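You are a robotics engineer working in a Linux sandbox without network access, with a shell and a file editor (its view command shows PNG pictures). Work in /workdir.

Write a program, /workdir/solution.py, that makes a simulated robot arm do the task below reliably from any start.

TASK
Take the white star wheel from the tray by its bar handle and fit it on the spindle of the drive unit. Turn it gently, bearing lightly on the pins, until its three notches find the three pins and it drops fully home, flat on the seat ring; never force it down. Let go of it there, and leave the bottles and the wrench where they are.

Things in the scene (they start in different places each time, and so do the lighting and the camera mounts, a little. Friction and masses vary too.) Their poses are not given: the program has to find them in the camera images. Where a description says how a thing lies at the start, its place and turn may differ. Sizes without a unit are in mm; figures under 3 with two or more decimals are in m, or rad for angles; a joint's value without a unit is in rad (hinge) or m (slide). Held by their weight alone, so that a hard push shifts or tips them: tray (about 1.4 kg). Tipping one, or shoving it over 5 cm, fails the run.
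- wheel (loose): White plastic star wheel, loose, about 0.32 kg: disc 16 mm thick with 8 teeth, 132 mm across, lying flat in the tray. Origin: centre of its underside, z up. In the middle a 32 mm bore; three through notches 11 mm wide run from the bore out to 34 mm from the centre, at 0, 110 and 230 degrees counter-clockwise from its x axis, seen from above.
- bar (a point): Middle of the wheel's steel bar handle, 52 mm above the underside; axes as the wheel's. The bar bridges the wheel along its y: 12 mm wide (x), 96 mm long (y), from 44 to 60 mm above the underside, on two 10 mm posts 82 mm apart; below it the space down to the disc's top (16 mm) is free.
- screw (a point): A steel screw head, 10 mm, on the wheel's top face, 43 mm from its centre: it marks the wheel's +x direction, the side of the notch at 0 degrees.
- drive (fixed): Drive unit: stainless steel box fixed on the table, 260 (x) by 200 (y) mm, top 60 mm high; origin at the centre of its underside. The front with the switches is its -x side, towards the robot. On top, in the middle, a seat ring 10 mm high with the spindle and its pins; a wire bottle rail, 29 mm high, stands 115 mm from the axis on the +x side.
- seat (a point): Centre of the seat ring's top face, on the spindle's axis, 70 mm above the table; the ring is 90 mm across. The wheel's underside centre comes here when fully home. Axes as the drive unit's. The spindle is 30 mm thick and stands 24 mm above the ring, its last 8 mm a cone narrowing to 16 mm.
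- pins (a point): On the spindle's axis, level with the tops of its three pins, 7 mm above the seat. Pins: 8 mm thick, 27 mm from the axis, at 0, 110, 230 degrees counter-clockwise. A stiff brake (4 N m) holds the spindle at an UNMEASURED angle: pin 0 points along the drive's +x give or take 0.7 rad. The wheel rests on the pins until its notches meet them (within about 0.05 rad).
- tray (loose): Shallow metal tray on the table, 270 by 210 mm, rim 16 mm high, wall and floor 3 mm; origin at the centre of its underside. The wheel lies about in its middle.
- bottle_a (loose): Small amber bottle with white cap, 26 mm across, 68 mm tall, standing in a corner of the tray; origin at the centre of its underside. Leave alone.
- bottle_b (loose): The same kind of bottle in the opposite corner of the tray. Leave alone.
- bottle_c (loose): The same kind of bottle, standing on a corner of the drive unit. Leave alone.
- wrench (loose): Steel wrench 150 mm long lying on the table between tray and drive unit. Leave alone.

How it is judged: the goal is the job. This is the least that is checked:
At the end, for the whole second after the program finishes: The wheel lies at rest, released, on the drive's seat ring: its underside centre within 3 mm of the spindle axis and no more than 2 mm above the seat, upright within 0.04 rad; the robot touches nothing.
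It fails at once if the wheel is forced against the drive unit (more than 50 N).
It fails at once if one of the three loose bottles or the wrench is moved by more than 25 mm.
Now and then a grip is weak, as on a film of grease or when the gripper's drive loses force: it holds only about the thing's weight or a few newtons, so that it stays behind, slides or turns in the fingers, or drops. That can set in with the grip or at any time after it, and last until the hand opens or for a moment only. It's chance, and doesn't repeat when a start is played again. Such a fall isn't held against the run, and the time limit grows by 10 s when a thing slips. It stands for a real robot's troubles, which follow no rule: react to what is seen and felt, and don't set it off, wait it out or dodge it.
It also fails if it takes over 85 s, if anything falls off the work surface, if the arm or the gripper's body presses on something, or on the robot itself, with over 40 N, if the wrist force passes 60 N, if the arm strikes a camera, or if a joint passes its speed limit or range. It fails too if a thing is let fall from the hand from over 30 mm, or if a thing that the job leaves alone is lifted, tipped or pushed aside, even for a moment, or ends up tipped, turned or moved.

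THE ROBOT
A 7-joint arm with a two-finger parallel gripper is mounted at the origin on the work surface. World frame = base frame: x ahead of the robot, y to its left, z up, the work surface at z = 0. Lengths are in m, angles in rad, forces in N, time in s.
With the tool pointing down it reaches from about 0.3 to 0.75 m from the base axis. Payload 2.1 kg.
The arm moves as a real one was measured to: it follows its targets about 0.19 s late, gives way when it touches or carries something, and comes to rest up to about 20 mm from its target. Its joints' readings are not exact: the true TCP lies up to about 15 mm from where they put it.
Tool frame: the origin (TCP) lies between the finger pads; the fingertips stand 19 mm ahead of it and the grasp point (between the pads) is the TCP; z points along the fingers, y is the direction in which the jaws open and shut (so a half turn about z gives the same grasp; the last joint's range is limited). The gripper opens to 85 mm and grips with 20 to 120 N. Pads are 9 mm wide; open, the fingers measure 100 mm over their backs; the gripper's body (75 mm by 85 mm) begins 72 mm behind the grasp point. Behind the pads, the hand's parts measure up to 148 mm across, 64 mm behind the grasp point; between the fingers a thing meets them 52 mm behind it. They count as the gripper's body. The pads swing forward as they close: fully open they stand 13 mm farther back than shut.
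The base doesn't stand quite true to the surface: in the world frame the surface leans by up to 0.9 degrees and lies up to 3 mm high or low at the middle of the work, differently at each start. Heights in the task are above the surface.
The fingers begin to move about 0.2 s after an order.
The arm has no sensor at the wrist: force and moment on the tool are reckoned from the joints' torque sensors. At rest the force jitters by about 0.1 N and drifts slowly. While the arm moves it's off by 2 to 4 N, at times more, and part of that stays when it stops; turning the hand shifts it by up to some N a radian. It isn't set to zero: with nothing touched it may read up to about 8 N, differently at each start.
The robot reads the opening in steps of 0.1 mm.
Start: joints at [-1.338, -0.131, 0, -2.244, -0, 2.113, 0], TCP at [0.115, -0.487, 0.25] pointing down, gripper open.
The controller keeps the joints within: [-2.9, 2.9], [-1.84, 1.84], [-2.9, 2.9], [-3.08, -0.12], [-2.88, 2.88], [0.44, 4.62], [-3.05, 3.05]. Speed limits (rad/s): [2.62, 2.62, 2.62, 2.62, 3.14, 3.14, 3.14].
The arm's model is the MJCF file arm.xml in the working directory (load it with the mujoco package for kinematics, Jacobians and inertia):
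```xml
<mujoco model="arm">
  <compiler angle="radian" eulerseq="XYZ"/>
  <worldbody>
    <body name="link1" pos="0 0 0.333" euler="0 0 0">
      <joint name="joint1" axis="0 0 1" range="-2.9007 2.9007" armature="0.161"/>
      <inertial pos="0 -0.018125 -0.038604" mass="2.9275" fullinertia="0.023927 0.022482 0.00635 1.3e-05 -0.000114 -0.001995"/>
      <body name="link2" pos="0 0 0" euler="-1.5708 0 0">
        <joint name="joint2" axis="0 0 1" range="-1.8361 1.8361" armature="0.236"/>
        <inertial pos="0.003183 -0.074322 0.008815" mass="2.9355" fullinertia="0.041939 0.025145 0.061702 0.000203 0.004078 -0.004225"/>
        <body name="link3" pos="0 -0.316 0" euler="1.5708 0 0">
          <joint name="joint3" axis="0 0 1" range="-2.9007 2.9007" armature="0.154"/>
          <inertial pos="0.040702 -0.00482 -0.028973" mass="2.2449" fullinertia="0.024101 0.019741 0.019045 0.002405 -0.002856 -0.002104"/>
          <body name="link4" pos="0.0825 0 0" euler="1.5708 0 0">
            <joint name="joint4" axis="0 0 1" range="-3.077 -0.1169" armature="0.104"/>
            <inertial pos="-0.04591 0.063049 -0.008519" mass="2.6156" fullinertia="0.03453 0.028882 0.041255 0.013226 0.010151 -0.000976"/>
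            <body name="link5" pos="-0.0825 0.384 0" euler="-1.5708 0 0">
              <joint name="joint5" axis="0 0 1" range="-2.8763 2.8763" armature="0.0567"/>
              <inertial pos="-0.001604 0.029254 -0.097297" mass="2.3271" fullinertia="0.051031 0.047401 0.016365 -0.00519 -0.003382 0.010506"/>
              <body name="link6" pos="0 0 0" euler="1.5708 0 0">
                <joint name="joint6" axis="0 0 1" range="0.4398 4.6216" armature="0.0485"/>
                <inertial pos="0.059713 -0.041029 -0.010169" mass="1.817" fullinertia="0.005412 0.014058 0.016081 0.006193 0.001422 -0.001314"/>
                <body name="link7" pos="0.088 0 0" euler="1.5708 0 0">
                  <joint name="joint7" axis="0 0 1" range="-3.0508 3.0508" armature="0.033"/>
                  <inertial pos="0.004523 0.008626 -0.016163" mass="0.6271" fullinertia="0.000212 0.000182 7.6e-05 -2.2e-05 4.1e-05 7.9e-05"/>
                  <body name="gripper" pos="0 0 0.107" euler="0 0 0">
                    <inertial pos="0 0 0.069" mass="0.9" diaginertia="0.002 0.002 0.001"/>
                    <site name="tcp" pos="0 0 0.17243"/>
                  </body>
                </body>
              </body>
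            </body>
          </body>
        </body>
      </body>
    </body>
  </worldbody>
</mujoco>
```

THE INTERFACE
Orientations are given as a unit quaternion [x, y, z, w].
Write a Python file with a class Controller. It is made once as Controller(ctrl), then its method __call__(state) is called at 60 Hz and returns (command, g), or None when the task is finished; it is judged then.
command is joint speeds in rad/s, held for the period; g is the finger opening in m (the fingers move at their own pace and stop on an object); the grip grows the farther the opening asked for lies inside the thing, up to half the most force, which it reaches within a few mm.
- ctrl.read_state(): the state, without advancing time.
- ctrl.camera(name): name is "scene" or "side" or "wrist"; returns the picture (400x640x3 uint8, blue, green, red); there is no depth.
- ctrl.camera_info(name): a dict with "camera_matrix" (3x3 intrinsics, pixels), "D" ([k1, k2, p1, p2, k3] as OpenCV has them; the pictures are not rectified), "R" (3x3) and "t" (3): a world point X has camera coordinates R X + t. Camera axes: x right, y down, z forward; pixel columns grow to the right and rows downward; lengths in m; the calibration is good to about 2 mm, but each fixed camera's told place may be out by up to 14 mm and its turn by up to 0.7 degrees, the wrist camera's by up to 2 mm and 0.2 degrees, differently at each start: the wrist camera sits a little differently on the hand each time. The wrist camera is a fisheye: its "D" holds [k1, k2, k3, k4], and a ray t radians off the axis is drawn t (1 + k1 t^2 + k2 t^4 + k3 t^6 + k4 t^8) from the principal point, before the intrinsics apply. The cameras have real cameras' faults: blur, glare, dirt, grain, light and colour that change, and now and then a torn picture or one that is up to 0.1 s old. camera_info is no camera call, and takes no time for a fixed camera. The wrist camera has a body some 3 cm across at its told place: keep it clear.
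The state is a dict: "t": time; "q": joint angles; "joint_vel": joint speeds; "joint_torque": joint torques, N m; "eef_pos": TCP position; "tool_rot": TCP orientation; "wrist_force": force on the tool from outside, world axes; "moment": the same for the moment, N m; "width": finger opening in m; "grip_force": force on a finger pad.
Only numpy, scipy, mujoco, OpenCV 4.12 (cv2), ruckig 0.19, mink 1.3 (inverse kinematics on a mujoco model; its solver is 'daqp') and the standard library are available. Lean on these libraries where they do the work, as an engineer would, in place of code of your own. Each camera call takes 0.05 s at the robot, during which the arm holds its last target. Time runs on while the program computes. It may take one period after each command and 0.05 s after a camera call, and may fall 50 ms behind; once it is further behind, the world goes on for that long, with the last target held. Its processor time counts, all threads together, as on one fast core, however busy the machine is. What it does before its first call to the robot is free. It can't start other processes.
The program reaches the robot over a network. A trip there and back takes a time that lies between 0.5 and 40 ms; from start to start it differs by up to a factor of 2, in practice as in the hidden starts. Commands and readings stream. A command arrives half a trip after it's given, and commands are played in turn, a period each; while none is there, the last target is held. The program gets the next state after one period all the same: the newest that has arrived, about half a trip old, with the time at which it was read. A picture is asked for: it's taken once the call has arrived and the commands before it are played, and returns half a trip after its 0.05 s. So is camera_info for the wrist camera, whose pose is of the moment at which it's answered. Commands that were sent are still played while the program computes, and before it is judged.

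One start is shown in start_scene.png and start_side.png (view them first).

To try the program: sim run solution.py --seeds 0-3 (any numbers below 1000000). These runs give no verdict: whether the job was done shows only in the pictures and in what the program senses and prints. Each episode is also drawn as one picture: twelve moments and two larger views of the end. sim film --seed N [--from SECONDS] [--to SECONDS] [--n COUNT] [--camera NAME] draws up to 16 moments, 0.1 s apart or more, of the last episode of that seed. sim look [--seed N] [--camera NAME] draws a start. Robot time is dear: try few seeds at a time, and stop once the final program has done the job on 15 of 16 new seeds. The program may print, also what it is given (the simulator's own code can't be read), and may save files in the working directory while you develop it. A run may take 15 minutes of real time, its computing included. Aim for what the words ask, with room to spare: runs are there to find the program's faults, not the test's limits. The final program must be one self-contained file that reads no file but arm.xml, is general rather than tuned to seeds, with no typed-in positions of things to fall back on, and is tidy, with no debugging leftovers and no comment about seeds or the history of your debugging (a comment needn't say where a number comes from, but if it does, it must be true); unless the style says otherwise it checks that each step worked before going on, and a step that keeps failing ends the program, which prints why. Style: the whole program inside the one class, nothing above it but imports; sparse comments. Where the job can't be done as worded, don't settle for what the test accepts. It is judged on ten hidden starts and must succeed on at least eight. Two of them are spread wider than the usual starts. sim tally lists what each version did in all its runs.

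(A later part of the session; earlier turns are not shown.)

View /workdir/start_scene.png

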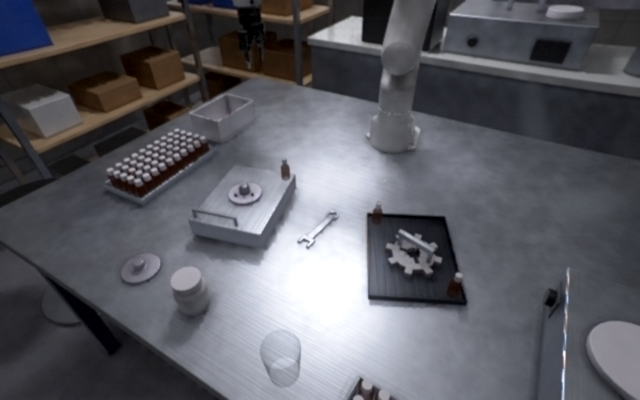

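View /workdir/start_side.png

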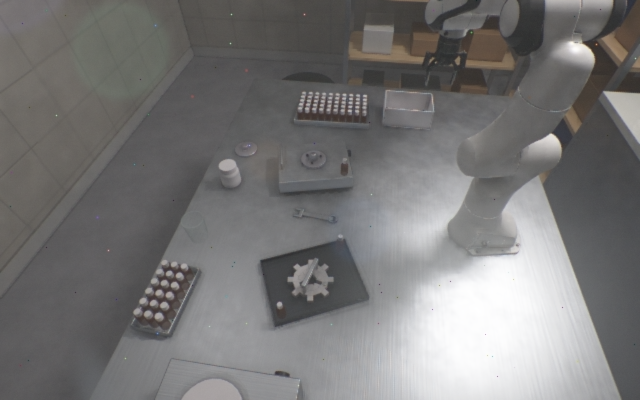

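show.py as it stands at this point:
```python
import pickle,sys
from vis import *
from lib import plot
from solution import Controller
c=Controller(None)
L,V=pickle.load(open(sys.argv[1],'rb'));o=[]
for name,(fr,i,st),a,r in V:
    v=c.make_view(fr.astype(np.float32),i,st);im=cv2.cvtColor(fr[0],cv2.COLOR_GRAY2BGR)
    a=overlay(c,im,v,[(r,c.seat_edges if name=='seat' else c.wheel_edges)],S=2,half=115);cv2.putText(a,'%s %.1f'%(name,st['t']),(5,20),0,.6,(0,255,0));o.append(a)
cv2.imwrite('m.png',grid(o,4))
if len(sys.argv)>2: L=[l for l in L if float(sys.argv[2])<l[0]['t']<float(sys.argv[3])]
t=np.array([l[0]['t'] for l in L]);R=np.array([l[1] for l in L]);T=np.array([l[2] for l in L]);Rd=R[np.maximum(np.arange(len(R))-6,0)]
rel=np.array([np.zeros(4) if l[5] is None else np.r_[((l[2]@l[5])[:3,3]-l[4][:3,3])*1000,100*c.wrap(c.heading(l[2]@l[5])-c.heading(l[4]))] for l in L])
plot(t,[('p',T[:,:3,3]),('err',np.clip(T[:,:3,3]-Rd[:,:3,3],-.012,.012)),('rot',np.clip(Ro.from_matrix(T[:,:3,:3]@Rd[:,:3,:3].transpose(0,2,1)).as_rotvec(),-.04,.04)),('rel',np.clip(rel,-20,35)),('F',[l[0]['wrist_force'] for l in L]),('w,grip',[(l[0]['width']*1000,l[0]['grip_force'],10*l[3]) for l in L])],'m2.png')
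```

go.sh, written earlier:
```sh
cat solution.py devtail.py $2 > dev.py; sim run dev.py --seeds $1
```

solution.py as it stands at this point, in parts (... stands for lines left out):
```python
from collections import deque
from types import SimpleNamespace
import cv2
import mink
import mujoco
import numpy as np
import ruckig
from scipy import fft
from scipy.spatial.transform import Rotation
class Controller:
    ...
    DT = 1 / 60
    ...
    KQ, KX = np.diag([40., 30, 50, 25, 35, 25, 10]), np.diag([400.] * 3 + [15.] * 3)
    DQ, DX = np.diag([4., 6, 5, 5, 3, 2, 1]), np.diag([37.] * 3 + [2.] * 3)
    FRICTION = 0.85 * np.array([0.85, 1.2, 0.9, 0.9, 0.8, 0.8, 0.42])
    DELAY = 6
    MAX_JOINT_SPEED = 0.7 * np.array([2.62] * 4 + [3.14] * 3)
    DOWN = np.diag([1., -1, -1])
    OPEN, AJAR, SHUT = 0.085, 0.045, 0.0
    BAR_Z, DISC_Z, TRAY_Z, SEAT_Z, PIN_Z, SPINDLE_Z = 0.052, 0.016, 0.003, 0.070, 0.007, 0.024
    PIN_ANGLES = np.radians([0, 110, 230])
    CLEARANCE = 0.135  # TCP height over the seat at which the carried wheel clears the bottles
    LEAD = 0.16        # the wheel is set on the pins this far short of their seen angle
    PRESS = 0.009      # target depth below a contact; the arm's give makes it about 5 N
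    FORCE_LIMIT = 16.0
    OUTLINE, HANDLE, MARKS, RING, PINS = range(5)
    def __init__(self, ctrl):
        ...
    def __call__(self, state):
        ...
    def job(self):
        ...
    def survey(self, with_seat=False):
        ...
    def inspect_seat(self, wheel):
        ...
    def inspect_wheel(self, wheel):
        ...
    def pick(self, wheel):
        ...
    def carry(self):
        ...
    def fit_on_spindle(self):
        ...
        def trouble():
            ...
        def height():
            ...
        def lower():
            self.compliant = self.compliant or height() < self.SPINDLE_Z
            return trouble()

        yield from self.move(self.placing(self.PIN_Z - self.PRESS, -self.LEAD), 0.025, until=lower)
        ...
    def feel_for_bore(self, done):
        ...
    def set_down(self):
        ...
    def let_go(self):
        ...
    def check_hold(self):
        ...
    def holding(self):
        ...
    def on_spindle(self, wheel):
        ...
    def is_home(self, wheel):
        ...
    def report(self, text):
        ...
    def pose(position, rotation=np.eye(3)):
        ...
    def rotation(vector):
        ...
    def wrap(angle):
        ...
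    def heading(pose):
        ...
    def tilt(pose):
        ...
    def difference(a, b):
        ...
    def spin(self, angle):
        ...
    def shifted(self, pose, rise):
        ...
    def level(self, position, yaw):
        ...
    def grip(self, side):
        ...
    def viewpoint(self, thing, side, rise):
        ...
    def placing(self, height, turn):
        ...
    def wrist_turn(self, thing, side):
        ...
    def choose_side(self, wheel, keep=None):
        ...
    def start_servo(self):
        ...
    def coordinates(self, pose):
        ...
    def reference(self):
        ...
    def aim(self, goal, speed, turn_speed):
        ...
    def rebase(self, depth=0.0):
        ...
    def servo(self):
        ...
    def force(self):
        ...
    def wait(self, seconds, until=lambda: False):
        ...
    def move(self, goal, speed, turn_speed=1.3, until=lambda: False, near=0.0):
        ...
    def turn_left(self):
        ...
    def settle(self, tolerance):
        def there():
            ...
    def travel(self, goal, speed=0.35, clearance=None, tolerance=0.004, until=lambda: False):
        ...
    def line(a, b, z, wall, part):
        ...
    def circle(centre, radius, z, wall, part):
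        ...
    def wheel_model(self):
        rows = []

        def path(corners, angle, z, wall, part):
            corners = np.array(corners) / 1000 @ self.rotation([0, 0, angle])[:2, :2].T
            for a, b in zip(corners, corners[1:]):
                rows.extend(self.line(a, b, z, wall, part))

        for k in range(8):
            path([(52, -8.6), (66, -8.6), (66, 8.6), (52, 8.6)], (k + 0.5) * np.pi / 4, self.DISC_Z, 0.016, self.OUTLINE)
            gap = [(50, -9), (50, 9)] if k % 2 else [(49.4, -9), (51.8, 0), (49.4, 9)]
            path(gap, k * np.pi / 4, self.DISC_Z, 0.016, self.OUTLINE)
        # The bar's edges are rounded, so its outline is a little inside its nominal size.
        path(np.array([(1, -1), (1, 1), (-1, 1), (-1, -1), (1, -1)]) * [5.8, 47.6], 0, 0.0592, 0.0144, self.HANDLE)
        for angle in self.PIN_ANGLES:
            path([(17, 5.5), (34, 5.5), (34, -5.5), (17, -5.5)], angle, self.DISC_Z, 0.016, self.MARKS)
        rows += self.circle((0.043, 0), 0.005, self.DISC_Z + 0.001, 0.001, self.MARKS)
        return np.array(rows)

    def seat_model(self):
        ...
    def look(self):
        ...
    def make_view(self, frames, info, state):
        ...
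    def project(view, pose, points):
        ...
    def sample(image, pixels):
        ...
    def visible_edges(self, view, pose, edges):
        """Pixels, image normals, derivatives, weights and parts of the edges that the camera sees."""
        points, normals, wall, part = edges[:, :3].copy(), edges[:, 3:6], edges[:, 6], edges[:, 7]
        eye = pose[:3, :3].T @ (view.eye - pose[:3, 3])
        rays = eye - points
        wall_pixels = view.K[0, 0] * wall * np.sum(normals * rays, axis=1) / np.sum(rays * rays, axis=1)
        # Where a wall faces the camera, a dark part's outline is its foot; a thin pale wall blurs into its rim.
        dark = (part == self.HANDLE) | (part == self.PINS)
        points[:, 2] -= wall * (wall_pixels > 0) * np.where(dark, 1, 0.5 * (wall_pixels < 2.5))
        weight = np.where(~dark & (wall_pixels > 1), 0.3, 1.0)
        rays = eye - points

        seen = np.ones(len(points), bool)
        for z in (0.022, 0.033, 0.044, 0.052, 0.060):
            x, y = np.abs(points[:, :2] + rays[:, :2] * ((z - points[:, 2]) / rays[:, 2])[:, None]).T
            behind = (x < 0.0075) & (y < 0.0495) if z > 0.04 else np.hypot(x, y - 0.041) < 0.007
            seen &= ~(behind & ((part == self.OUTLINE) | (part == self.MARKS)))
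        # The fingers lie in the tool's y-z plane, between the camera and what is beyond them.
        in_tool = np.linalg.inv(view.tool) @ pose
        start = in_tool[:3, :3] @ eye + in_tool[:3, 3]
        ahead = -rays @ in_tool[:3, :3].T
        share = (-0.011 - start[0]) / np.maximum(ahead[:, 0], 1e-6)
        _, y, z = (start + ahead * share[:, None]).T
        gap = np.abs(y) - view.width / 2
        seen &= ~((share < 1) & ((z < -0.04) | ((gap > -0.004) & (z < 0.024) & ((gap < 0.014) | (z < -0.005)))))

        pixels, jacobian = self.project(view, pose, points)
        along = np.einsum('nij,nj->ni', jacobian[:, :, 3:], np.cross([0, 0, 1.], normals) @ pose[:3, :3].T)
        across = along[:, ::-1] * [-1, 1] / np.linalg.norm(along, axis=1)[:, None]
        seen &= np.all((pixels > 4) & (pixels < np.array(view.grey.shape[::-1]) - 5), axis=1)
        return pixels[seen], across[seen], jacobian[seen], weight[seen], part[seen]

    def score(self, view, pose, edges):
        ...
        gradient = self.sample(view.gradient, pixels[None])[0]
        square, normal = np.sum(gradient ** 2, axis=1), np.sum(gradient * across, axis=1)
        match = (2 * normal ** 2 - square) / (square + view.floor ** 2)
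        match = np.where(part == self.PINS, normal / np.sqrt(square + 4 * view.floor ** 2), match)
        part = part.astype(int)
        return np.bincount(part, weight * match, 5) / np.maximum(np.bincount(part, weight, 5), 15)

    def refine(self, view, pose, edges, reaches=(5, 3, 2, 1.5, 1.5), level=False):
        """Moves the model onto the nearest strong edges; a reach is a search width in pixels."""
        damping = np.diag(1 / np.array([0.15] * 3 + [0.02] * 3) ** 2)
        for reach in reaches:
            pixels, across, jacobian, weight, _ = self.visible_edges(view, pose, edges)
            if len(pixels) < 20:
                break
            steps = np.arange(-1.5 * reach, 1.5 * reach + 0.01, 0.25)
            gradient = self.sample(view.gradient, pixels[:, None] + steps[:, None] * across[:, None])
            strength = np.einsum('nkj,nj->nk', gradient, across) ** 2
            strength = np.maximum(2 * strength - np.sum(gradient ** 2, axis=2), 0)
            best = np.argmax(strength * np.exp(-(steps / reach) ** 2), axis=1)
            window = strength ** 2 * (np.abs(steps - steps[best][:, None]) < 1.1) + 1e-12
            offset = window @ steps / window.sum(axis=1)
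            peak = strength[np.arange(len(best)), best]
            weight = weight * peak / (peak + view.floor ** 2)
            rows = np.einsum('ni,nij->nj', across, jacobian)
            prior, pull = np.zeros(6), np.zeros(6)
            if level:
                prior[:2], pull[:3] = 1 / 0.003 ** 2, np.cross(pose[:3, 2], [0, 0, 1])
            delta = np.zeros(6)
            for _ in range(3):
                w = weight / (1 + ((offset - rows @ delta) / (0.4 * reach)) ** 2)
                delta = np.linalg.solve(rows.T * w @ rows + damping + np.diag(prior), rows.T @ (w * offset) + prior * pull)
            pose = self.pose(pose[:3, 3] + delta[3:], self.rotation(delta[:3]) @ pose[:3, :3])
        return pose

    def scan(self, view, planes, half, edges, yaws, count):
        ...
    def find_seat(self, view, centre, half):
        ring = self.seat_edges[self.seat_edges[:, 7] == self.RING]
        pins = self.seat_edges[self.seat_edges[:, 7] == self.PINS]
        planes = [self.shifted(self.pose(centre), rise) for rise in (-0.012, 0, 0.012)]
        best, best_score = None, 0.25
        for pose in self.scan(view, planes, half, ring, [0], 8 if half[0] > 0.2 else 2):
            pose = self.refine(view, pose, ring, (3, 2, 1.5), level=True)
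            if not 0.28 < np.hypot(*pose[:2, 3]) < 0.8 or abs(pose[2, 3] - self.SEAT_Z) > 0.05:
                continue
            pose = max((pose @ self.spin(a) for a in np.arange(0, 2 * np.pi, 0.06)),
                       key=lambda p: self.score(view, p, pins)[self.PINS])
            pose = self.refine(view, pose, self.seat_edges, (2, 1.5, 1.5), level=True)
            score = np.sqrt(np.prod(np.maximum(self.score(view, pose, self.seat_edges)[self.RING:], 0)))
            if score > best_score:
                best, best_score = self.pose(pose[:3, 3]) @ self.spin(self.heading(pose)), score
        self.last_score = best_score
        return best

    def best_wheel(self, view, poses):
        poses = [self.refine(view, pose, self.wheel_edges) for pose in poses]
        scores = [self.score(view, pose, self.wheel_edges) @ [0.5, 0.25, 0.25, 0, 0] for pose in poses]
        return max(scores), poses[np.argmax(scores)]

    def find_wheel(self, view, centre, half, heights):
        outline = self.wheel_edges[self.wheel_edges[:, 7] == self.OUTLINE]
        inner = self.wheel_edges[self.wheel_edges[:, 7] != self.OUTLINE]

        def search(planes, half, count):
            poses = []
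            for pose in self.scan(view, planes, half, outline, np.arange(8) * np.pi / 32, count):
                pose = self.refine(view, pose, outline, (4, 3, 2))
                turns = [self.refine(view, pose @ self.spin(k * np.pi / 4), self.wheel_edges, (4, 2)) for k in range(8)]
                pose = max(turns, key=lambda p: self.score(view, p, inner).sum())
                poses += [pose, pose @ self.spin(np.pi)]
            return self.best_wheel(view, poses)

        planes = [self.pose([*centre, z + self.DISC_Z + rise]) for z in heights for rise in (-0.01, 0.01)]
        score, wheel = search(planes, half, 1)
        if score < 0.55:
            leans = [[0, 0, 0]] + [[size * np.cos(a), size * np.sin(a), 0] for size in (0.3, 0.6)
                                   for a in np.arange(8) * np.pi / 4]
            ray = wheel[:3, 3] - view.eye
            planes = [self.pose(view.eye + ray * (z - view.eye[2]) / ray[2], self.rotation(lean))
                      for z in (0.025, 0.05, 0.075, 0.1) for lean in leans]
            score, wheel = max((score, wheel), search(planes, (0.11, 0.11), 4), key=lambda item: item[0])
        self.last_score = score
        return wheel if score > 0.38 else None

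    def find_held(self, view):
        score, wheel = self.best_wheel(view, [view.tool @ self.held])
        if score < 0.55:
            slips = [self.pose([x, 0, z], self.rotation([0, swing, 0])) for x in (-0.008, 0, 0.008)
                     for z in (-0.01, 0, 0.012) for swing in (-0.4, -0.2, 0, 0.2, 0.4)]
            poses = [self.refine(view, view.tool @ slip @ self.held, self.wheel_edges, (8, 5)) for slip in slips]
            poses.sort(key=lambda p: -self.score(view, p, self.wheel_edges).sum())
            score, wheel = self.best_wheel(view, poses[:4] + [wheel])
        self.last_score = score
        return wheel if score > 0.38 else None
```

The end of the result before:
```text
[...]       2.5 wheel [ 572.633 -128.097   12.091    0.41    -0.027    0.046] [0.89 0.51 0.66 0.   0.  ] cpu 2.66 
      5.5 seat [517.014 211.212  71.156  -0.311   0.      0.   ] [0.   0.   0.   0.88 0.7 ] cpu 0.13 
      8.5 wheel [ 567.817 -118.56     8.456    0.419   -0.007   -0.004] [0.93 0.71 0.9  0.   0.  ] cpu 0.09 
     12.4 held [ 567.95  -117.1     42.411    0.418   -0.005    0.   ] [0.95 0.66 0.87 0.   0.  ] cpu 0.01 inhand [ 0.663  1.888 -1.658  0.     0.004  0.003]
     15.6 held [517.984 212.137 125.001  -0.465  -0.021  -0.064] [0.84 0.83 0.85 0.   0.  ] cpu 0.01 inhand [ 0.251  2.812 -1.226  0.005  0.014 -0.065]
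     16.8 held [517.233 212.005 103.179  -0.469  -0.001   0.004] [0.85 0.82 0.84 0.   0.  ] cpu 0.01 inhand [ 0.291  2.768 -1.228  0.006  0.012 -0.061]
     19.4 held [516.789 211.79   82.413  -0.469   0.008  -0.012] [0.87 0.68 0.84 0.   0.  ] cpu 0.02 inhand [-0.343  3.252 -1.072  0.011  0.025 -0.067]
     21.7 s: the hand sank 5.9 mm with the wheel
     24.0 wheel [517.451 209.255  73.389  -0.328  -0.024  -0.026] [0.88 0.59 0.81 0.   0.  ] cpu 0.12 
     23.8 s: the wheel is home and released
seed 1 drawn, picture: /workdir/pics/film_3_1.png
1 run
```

```bash
cd /workdir; python show.py data/r2171954.pkl
```

View /workdir/m.png

View /workdir/m2.png

View /workdir/pics/film_3_1.png

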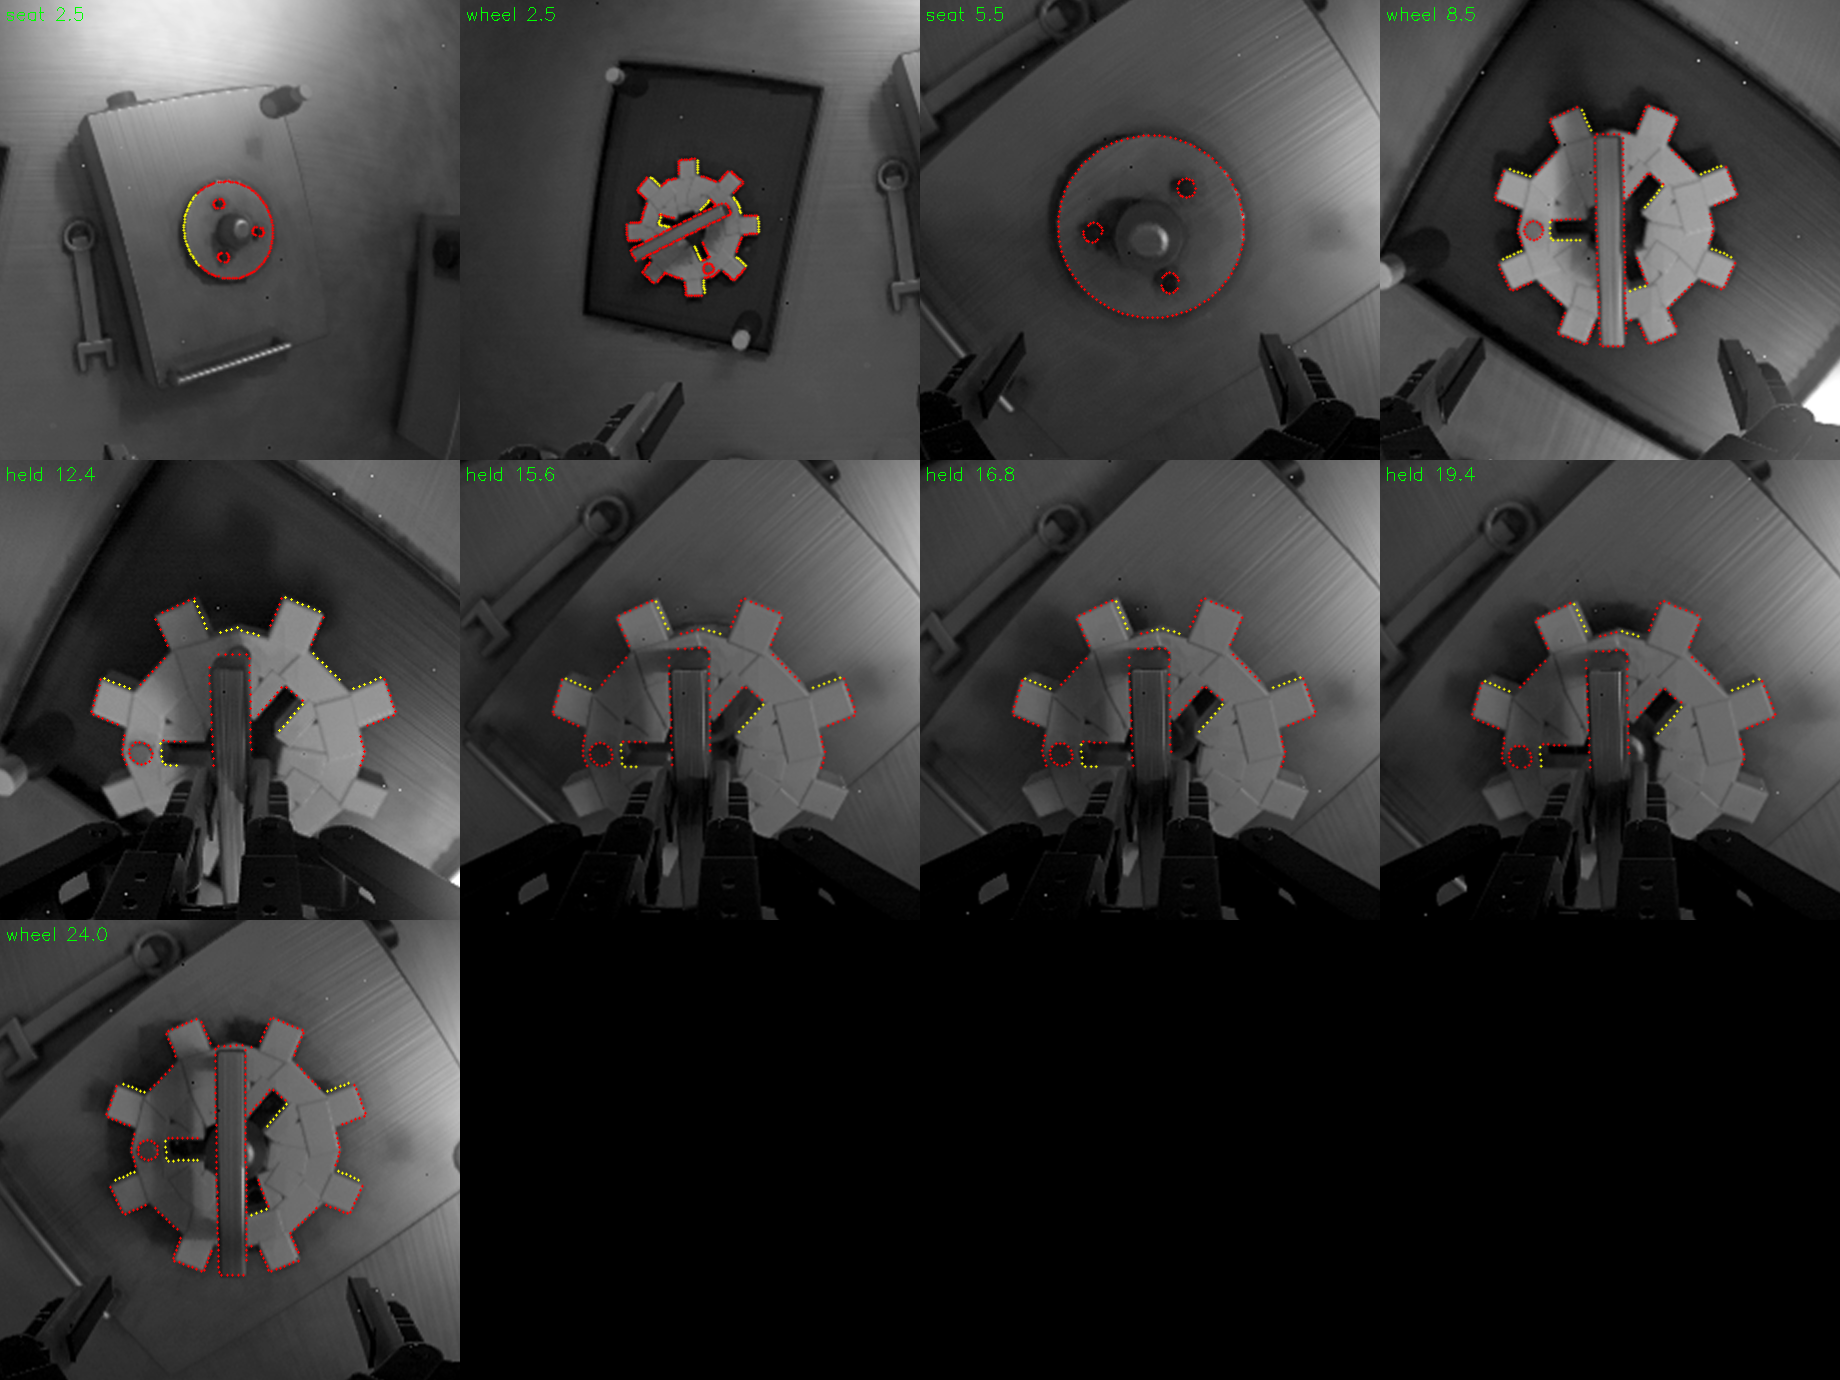

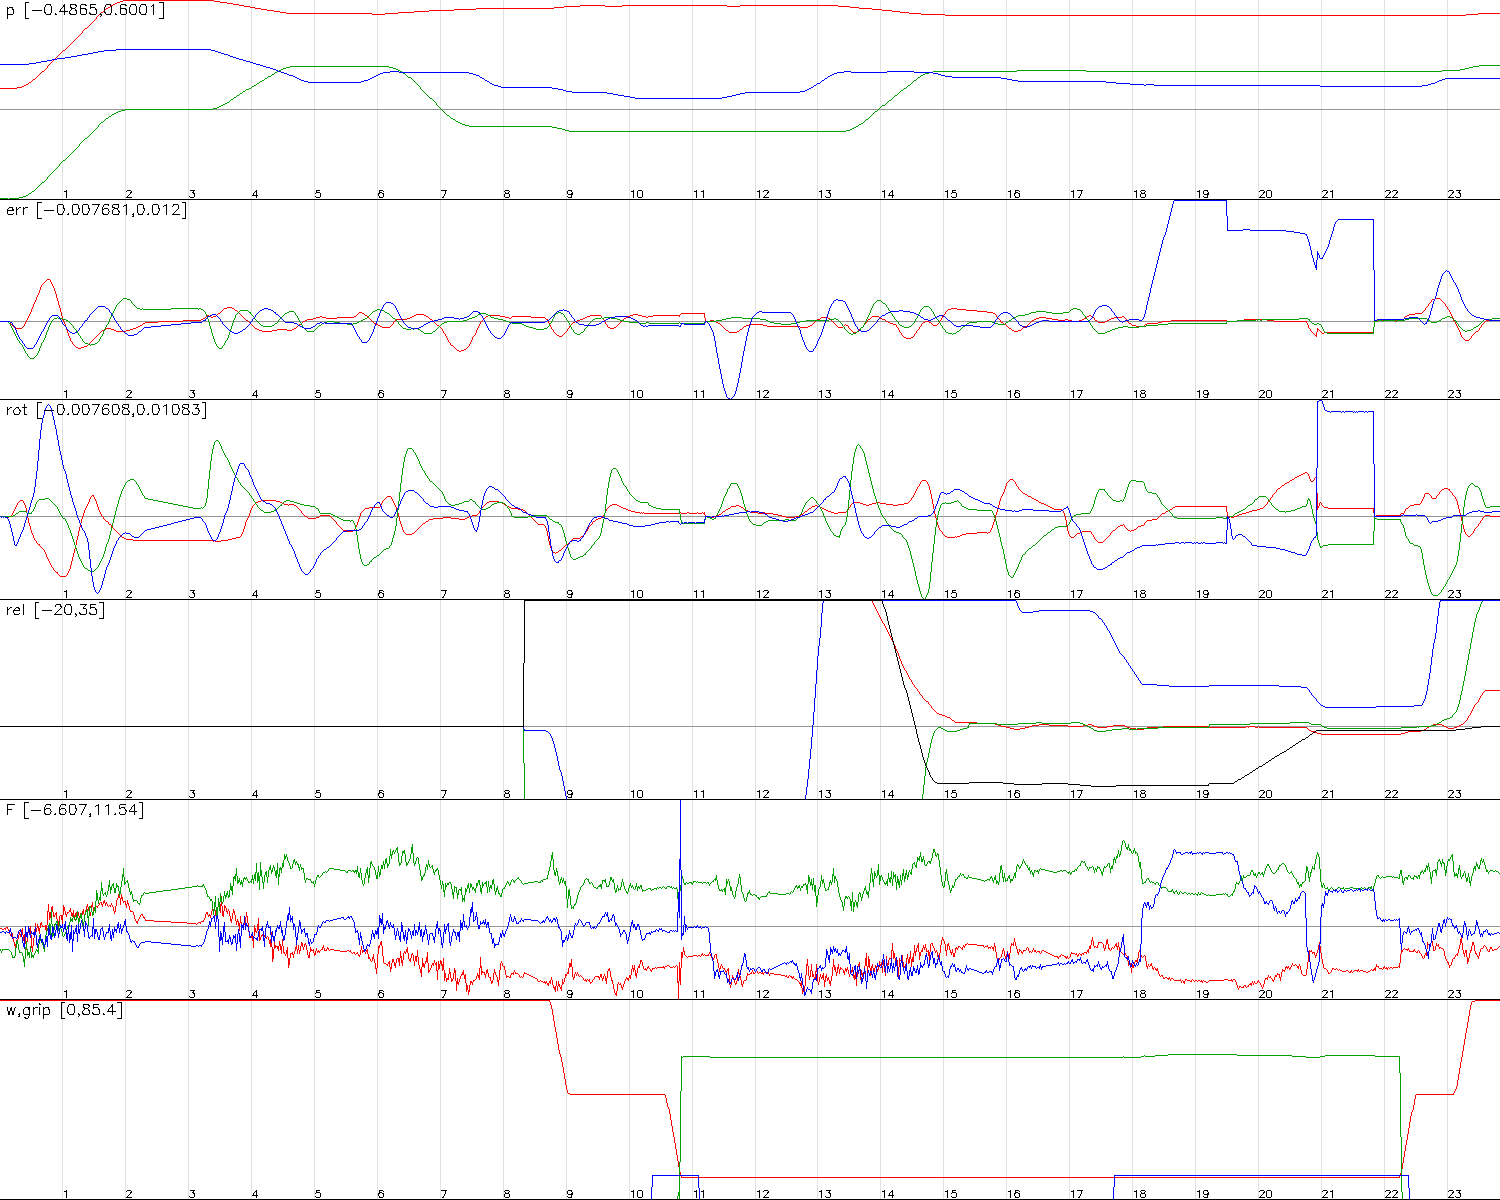

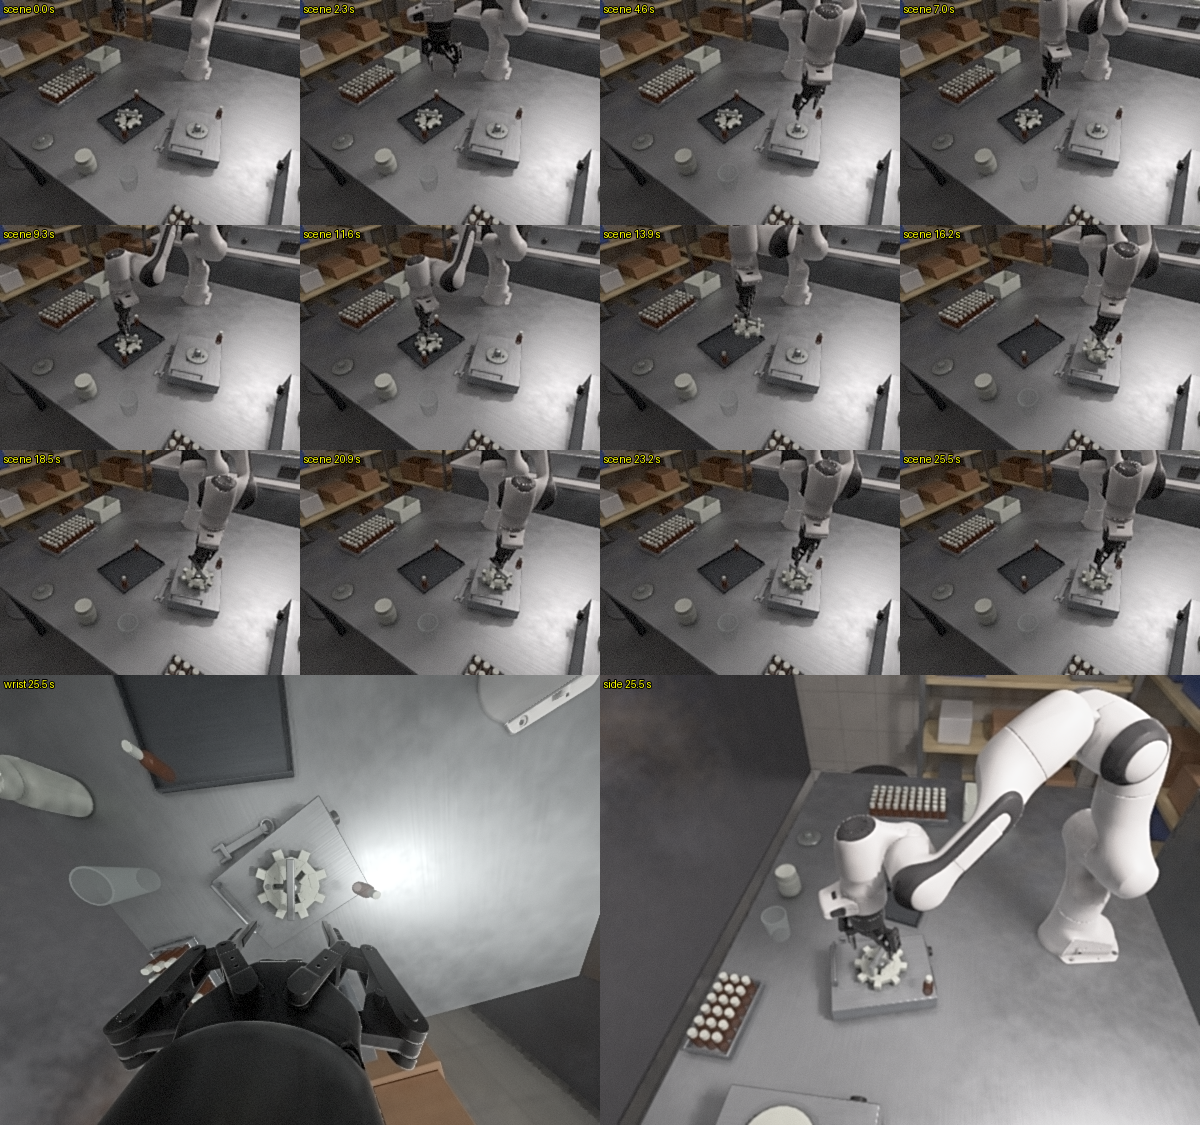

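```bash
cd /workdir; python - <<'E'
s=open('solution.py').read()
def rep(a,b,n=1):
    global s
    assert s.count(a)>=1,a
    s=s.replace(a,b)
rep("""        path(np.array([(1, -1), (1, 1), (-1, 1), (-1, -1), (1, -1)]) * [5.8, 47.6], 0, 0.0592, 0.0144, self.HANDLE)
""","""        for angle in (0, np.pi):
            path([(5.8, -46), (5.8, 46)], angle, 0.0592, 0.0144, self.HANDLE)
            path([(5, 47.3), (-5, 47.3)], angle, 0.0597, 0, self.HANDLE)
""")
rep("""        seen &= ~((share < 1) & ((z < -0.04) | ((gap > -0.004) & (z < 0.024) & ((gap < 0.014) | (z < -0.005)))))
""","""        finger = (gap > -0.004) & (z < np.where(gap < 0.014, 0.024, view.width / 4 - 0.033))
        seen &= ~((share < 1) & (finger | (z < -0.04)))
""")
rep('''reaches=(5, 3, 2, 1.5, 1.5), level=False):
        """Moves the model onto the nearest strong edges; a reach is a search width in pixels."""
        damping = np.diag(1 / np.array([0.15] * 3 + [0.02] * 3) ** 2)
''','''reaches=(5, 3, 2, 1.5, 1.5), axes=(0, 1, 2)):
        """Moves the model onto strong edges within each reach (pixels), turning it only about the given axes."""
        damping = np.diag(1 / np.array([0.15] * 3 + [0.02] * 3) ** 2)
        free = np.array([axis in axes for axis in range(3)] + [True] * 3)
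''')
rep("""            prior, pull = np.zeros(6), np.zeros(6)
            if level:
                prior[:2], pull[:3] = 1 / 0.003 ** 2, np.cross(pose[:3, 2], [0, 0, 1])
""","""            rows = np.c_[rows[:, :3] @ pose[:3, :3], rows[:, 3:]] * free
""")
rep("damping + np.diag(prior), rows.T @ (w * offset) + prior * pull)","damping, rows.T @ (w * offset))")
rep("self.rotation(delta[:3]) @ pose[:3, :3])","pose[:3, :3] @ self.rotation(delta[:3]))")
rep("level=True","axes=[2]")
rep("best, best_score = self.pose(pose[:3, 3]) @ self.spin(self.heading(pose)), score","best, best_score = pose, score")
rep("""    def best_wheel(self, view, poses):
        poses = [self.refine(view, pose, self.wheel_edges) for pose in poses]
""","""    def best_wheel(self, view, poses, axes=(0, 1, 2)):
        poses = [self.refine(view, pose, self.wheel_edges, axes=axes) for pose in poses]
""")
rep("""        self.last_score = score
        return wheel if score > 0.38 else None

    def find_held""","""        if self.tilt(wheel) < 0.06:
            score, wheel = self.best_wheel(view, [self.pose(wheel[:3, 3]) @ self.spin(self.heading(wheel))], [2])
        return wheel if score > 0.38 else None

    def find_held""")
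s=s[:s.index("    def find_held")]+'''    def find_held(self, view):
        """Flat pads let the bar only slide or swing between them; a swing must clearly fit better."""
        score, wheel = self.best_wheel(view, [view.tool @ self.held], [])
        swung_score, swung = self.best_wheel(view, [wheel], [0])
        if swung_score < 0.65:
            slips = [self.pose([x, 0, z], self.rotation([0, swing, 0])) for x in (-0.012, 0, 0.012)
                     for z in (-0.012, 0, 0.012) for swing in (-0.6, -0.3, 0, 0.3, 0.6)]
            poses = [self.refine(view, view.tool @ slip @ self.held, self.wheel_edges, (8, 5), [0]) for slip in slips]
            poses.sort(key=lambda p: -self.score(view, p, self.wheel_edges).sum())
            swung_score, swung = self.best_wheel(view, poses[:4] + [swung], [0])
        if swung_score > score + 0.05:
            score, wheel = swung_score, swung
        return wheel if score > 0.38 else None
'''
rep("        self.last_score = best_score\n","")
rep("""            return trouble()

        yield from self.move(self.placing(self.PIN_Z - self.PRESS, -self.LEAD), 0.025, until=lower)""","""            return trouble() or self.tool[2, 3] - self.reference()[2, 3] > self.PRESS

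        yield from self.move(self.placing(-self.PRESS, -self.LEAD), 0.02, until=lower)""")
open('solution.py','w').write(s)
E
sh go.sh 2-6
```

```text
seed 2: ran (26.21 s, 1.16 s of it while the program computed)
  peaks (forces smoothed over 0.04 s; joint_speed as a share of its limit): {'wrist_N': 12.24, 'joint_speed': 0.43}
  printed:
    data/r2173452.pkl
      2.5 seat [ 512.554 -259.532   65.852   -0.028    0.       0.   ] [0.   0.   0.   0.94 0.94] cpu 1.01 
      2.5 wheel [563.571 165.061   3.698   1.609   0.      0.   ] [0.84 0.56 0.74 0.   0.  ] cpu 6.00 
      6.0 seat [ 500.707 -252.191   66.545   -0.013    0.       0.   ] [0.   0.   0.   0.95 0.86] cpu 0.14 
      9.5 wheel [563.545 174.544   9.146   1.613   0.      0.   ] [0.92 0.72 0.6  0.   0.  ] cpu 0.14 
     13.4 held [562.907 175.219  44.268   1.613  -0.002   0.   ] [0.93 0.74 0.59 0.   0.  ] cpu 0.03 inhand [ 0.94   0.693 -0.77  -0.    -0.    -0.   ]
     16.9 held [ 501.185 -252.786  118.518   -0.172    0.001   -0.001] [0.78 0.51 0.87 0.   0.  ] cpu 0.02 inhand [ 0.887  0.446 -2.175  0.     0.    -0.   ]
     19.9 held [ 502.853 -251.496   76.754   -0.176   -0.       0.024] [0.9  0.78 0.86 0.   0.  ] cpu 0.02 inhand [ 1.071  0.762 -1.782  0.     0.     0.024]
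     22.5 s: the hand sank 7.1 mm with the wheel
     24.8 wheel [ 501.209 -252.352   69.813   -0.012    0.       0.   ] [0.91 0.6  0.84 0.   0.  ] cpu 0.08 
     24.6 s: the wheel is home and released
seed 3: ran (66.21 s, 2.12 s of it while the program computed)
  peaks (forces smoothed over 0.04 s; joint_speed as a share of its limit): {'wrist_N': 13.2, 'joint_speed': 0.49}
  printed:
    data/r2173451.pkl
      2.6 seat [478.796 203.082  56.379  -0.424   0.      0.   ] [0.   0.   0.   0.94 0.95] cpu 1.31 
      2.6 wheel [ 616.015 -341.925   23.819    0.941    0.       0.   ] [0.77 0.4  0.55 0.   0.  ] cpu 3.90 
      6.4 seat [481.151 211.796  68.955  -0.427   0.      0.   ] [0.   0.   0.   0.95 0.73] cpu 0.19 
     10.1 wheel [ 603.447 -347.525    8.599    0.959    0.       0.   ] [0.94 0.51 0.77 0.   0.  ] cpu 0.13 
     14.1 held [ 602.461 -347.012   42.997    0.959   -0.001    0.001] [0.93 0.57 0.73 0.   0.  ] cpu 0.03 inhand [ 0.526  1.192 -1.728  0.     0.     0.   ]
     18.1 held [481.299 210.892 114.864  -0.586   0.001   0.001] [0.89 0.54 0.88 0.   0.  ] cpu 0.02 inhand [ 0.383  0.283 -8.831 -0.     0.    -0.   ]
     19.2 held [480.653 211.541 100.655  -0.588  -0.      0.   ] [0.89 0.53 0.86 0.   0.  ] cpu 0.02 inhand [ 0.381  0.283 -8.791 -0.     0.    -0.   ]
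     21.7 held [483.47  212.202  80.691  -0.589  -0.006  -0.002] [0.89 0.55 0.87 0.   0.  ] cpu 0.02 inhand [ 0.491  0.187 -8.657  0.     0.     0.   ]
     30.8 s: the notches did not find the pins
     33.0 wheel [482.235 212.492  79.536  -0.791   0.      0.   ] [0.93 0.62 0.83 0.   0.  ] cpu 0.09 
     36.8 held [482.528 212.858 115.205  -0.792  -0.     -0.002] [0.89 0.49 0.85 0.   0.  ] cpu 0.02 inhand [ 0.882 -0.048  0.101  0.    -0.    -0.   ]
     38.0 held [481.096 211.907 123.03   -0.588  -0.     -0.   ] [0.87 0.46 0.81 0.   0.  ] cpu 0.02 inhand [ 0.958  0.035 -0.148 -0.     0.     0.   ]
     41.0 held [482.93  212.03   79.624  -0.587  -0.006  -0.003] [0.89 0.65 0.86 0.   0.  ] cpu 0.03 inhand [ 1.184 -0.325  0.167 -0.     0.     0.   ]
     50.1 s: the notches did not find the pins
     52.4 wheel [481.908 211.75   72.872  -0.373   0.      0.   ] [0.92 0.54 0.71 0.   0.  ] cpu 0.10 
     53.8 wheel [481.597 211.769  72.505  -0.376   0.      0.   ] [0.92 0.71 0.87 0.   0.  ] cpu 0.13 
     57.4 s: the wheel did not come along
     61.5 wheel [478.534 199.538  65.669  -0.39    0.      0.   ] [0.84 0.47 0.65 0.   0.  ] cpu 3.96 
     64.8 wheel [480.9   211.867  72.413  -0.39    0.      0.   ] [0.92 0.67 0.82 0.   0.  ] cpu 0.09 
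     64.6 s: the wheel is home and released
seed 4: ran (39.44 s, 1.34 s of it while the program computed)
  peaks (forces smoothed over 0.04 s; joint_speed as a share of its limit): {'wrist_N': 12.81, 'joint_speed': 0.49}
  printed:
    data/r2173449.pkl
      2.5 seat [ 608.903 -233.956   76.116   -0.178    0.       0.   ] [0.   0.   0.   0.98 0.92] cpu 1.02 
      2.5 wheel [468.339 298.943   3.555  -0.244   0.      0.   ] [0.8  0.66 0.48 0.   0.  ] cpu 5.48 
      6.0 seat [ 599.383 -228.134   72.631   -0.169    0.       0.   ] [0.   0.   0.   0.96 0.91] cpu 0.13 
      9.7 wheel [471.656 317.74    9.633  -0.235   0.      0.   ] [0.93 0.77 0.78 0.   0.  ] cpu 0.13 
     13.5 held [470.647 319.238  44.039  -0.234  -0.001  -0.001] [0.93 0.74 0.81 0.   0.  ] cpu 0.03 inhand [-0.288  0.658 -1.001 -0.    -0.    -0.   ]
     17.5 held [ 600.208 -226.959  124.157   -0.327    0.001   -0.002] [0.87 0.67 0.79 0.   0.  ] cpu 0.02 inhand [-0.336  1.248 -2.331 -0.    -0.    -0.   ]
     20.5 held [ 598.424 -228.058   82.359   -0.329    0.002   -0.   ] [0.91 0.58 0.75 0.   0.  ] cpu 0.02 inhand [-0.485  0.902 -1.992  0.     0.     0.   ]
     22.8 s: the hand sank 7.0 mm with the wheel
     25.1 wheel [ 599.091 -227.983   76.734   -0.185    0.       0.   ] [0.9  0.7  0.89 0.   0.  ] cpu 0.08 
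     29.1 held [ 598.749 -226.511  110.917   -0.184   -0.      -0.   ] [0.88 0.78 0.81 0.   0.  ] cpu 0.02 inhand [-0.43   0.707 -1.621  0.     0.    -0.   ]
     30.2 held [ 599.297 -228.525  126.874   -0.328   -0.      -0.   ] [0.87 0.73 0.79 0.   0.  ] cpu 0.02 inhand [-0.418  0.632 -1.703  0.    -0.    -0.   ]
     33.3 held [ 598.556 -227.819   82.526   -0.329    0.002   -0.   ] [0.9  0.7  0.79 0.   0.  ] cpu 0.02 inhand [-0.414  0.706 -1.178  0.    -0.    -0.   ]
     35.7 s: the hand sank 7.1 mm with the wheel
     38.0 wheel [ 598.663 -228.703   76.001   -0.169    0.       0.   ] [0.91 0.71 0.91 0.   0.  ] cpu 0.08 
     37.8 s: the wheel is home and released
seed 5: stopped at 85.00 s: out of time (85.0 s, 1.59 s of it while the program computed)
  peaks (forces smoothed over 0.04 s; joint_speed as a share of its limit): {'wrist_N': 15.94, 'joint_speed': 0.43}
  printed:
    data/r2173449.pkl
      2.5 seat [472.138 201.722  51.979   0.521   0.      0.   ] [0.   0.   0.   0.75 0.79] cpu 0.97 
      2.5 wheel [ 582.845 -254.744   16.817   -1.777    0.       0.   ] [0.77 0.47 0.49 0.   0.  ] cpu 5.42 
      6.5 seat [478.322 206.389  72.157   0.552   0.      0.   ] [0.   0.   0.   0.93 0.89] cpu 0.16 
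      7.6 seat [478.849 205.64   71.807   0.538   0.      0.   ] [0.   0.   0.   0.93 0.88] cpu 0.14 
     11.5 wheel [ 573.236 -257.183    4.581   -1.769    0.       0.   ] [0.94 0.77 0.76 0.   0.  ] cpu 0.08 
     15.5 held [ 573.529 -255.616   39.345   -1.769   -0.002   -0.002] [0.93 0.78 0.86 0.   0.  ] cpu 0.03 inhand [-0.838 -0.166 -0.952 -0.     0.    -0.   ]
     19.2 held [479.296 206.889 122.334   0.376   0.001   0.001] [0.7  0.77 0.55 0.   0.  ] cpu 0.02 inhand [-0.667  0.883 -3.569 -0.     0.    -0.   ]
     22.3 held [477.983 205.205  80.988   0.379   0.002   0.   ] [0.79 0.66 0.62 0.   0.  ] cpu 0.02 inhand [-0.633  0.915 -3.003  0.    -0.    -0.   ]
     24.6 s: the hand sank 6.7 mm with the wheel
     26.9 wheel [478.547 204.614  75.387   0.524   0.      0.   ] [0.82 0.7  0.79 0.   0.  ] cpu 0.09 
     30.8 held [477.481 205.218 109.167   0.523  -0.001  -0.001] [0.72 0.74 0.53 0.   0.  ] cpu 0.03 inhand [-0.229  1.189 -1.883 -0.    -0.    -0.   ]
     31.9 held [478.703 205.667 126.437   0.38   -0.     -0.001] [0.72 0.83 0.5  0.   0.  ] cpu 0.02 inhand [-0.461  1.143 -1.546  0.     0.    -0.   ]
     35.0 held [477.906 205.239  80.884   0.378   0.002   0.001] [0.8  0.67 0.66 0.   0.  ] cpu 0.02 inhand [-0.191  1.443 -1.497  0.     0.    -0.   ]
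     37.6 s: the hand sank 6.9 mm with the wheel
     39.8 wheel [479.314 203.381  75.636   0.54    0.      0.   ] [0.83 0.7  0.79 0.   0.  ] cpu 0.09 
     43.7 held [477.588 204.773 109.235   0.54   -0.     -0.001] [0.74 0.73 0.58 0.   0.  ] cpu 0.02 inhand [-0.231  1.706 -1.969 -0.     0.     0.   ]
     44.9 held [478.675 205.745 126.383   0.379  -0.     -0.001] [0.72 0.85 0.55 0.   0.  ] cpu 0.02 inhand [-0.461  1.644 -1.728  0.     0.    -0.   ]
     48.0 held [477.817 205.188  80.969   0.378  -0.001   0.001] [0.78 0.59 0.51 0.   0.  ] cpu 0.02 inhand [-0.858  2.23  -1.203  0.     0.     0.   ]
     50.3 s: the hand sank 7.5 mm with the wheel
     52.6 wheel [478.274 203.966  75.648   0.513   0.      0.   ] [0.83 0.68 0.83 0.   0.  ] cpu 0.13 
     56.5 held [477.284 205.056 108.945   0.514  -0.001  -0.001] [0.72 0.78 0.55 0.   0.  ] cpu 0.02 inhand [-0.312  0.664 -2.349  0.    -0.    -0.   ]
     57.6 held [478.761 205.669 126.422   0.379  -0.     -0.   ] [0.74 0.89 0.57 0.   0.  ] cpu 0.03 inhand [-0.49   0.593 -2.004 -0.    -0.     0.   ]
     60.9 held [477.797 205.431  80.993   0.378   0.002   0.001] [0.8  0.68 0.64 0.   0.  ] cpu 0.02 inhand [-0.296  0.718 -1.717  0.    -0.     0.   ]
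     63.4 s: the hand sank 7.0 mm with the wheel
     65.6 wheel [478.445 204.433  75.568   0.529   0.      0.   ] [0.83 0.72 0.75 0.   0.  ] cpu 0.13 
     69.5 held [477.328 205.469 109.056   0.53   -0.001  -0.   ] [0.75 0.74 0.56 0.   0.  ] cpu 0.02 inhand [-0.303  0.936 -2.115 -0.     0.     0.   ]
     70.7 held [478.689 205.74  126.465   0.38   -0.001   0.   ] [0.73 0.87 0.54 0.   0.  ] cpu 0.02 inhand [-0.524  0.875 -1.775  0.     0.     0.   ]
     73.8 held [477.928 205.139  80.848   0.376  -0.001  -0.001] [0.77 0.61 0.58 0.   0.  ] cpu 0.02 inhand [-0.846  1.653 -1.455 -0.     0.     0.   ]
     76.1 s: the hand sank 7.7 mm with the wheel
     78.3 wheel [477.993 203.768  75.616   0.512   0.      0.   ] [0.83 0.69 0.83 0.   0.  ] cpu 0.14 
     82.3 held [477.208 204.893 108.654   0.515  -0.002   0.   ] [0.73 0.7  0.56 0.   0.  ] cpu 0.02 inhand [-0.349  0.795 -2.396 -0.    -0.     0.   ]
     83.4 held [478.552 205.981 126.711   0.379   0.     -0.002] [0.73 0.88 0.56 0.   0.  ] cpu 0.02 inhand [-0.526  0.715 -1.885 -0.    -0.     0.   ]
seed 6: ran (26.17 s, 1.32 s of it while the program computed)
  peaks (forces smoothed over 0.04 s; joint_speed as a share of its limit): {'wrist_N': 13.77, 'joint_speed': 0.55}
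  printed:
    data/r2174297.pkl
      2.5 seat [ 552.232 -253.978   73.866   -0.546    0.       0.   ] [0.   0.   0.   0.95 0.94] cpu 0.59 
      2.5 wheel [575.619 282.988   8.563   0.606   0.      0.   ] [0.82 0.35 0.43 0.   0.  ] cpu 1.09 
      5.7 seat [ 542.    -244.788   73.867   -0.535    0.       0.   ] [0.   0.   0.   0.95 0.88] cpu 0.15 
      9.4 wheel [578.949 297.96   13.287   0.612   0.      0.   ] [0.93 0.67 0.78 0.   0.  ] cpu 0.08 
     13.3 held [578.338 298.169  47.658   0.615  -0.002  -0.001] [0.92 0.76 0.75 0.   0.  ] cpu 0.02 inhand [-1.066  0.375 -1.528 -0.    -0.     0.   ]
     17.2 held [ 542.798 -244.7    125.949   -0.692    0.001   -0.   ] [0.78 0.63 0.66 0.   0.  ] cpu 0.02 inhand [-1.088  0.247 -2.732 -0.    -0.     0.   ]
     20.2 held [ 541.627 -243.958   83.657   -0.697    0.001   -0.001] [0.88 0.68 0.72 0.   0.  ] cpu 0.02 inhand [-1.081  0.382 -2.423 -0.    -0.     0.   ]
     22.5 s: the hand sank 7.0 mm with the wheel
     24.8 wheel [ 541.544 -244.198   76.798   -0.563    0.       0.   ] [0.86 0.57 0.69 0.   0.  ] cpu 0.13 
     24.6 s: the wheel is home and released
seed 2 drawn, picture: /workdir/pics/film_8_2.png
seed 3 drawn, picture: /workdir/pics/film_8_3.png
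seed 4 drawn, picture: /workdir/pics/film_8_4.png
seed 5 drawn, picture: /workdir/pics/film_8_5.png
seed 6 drawn, picture: /workdir/pics/film_8_6.png
5 run
```

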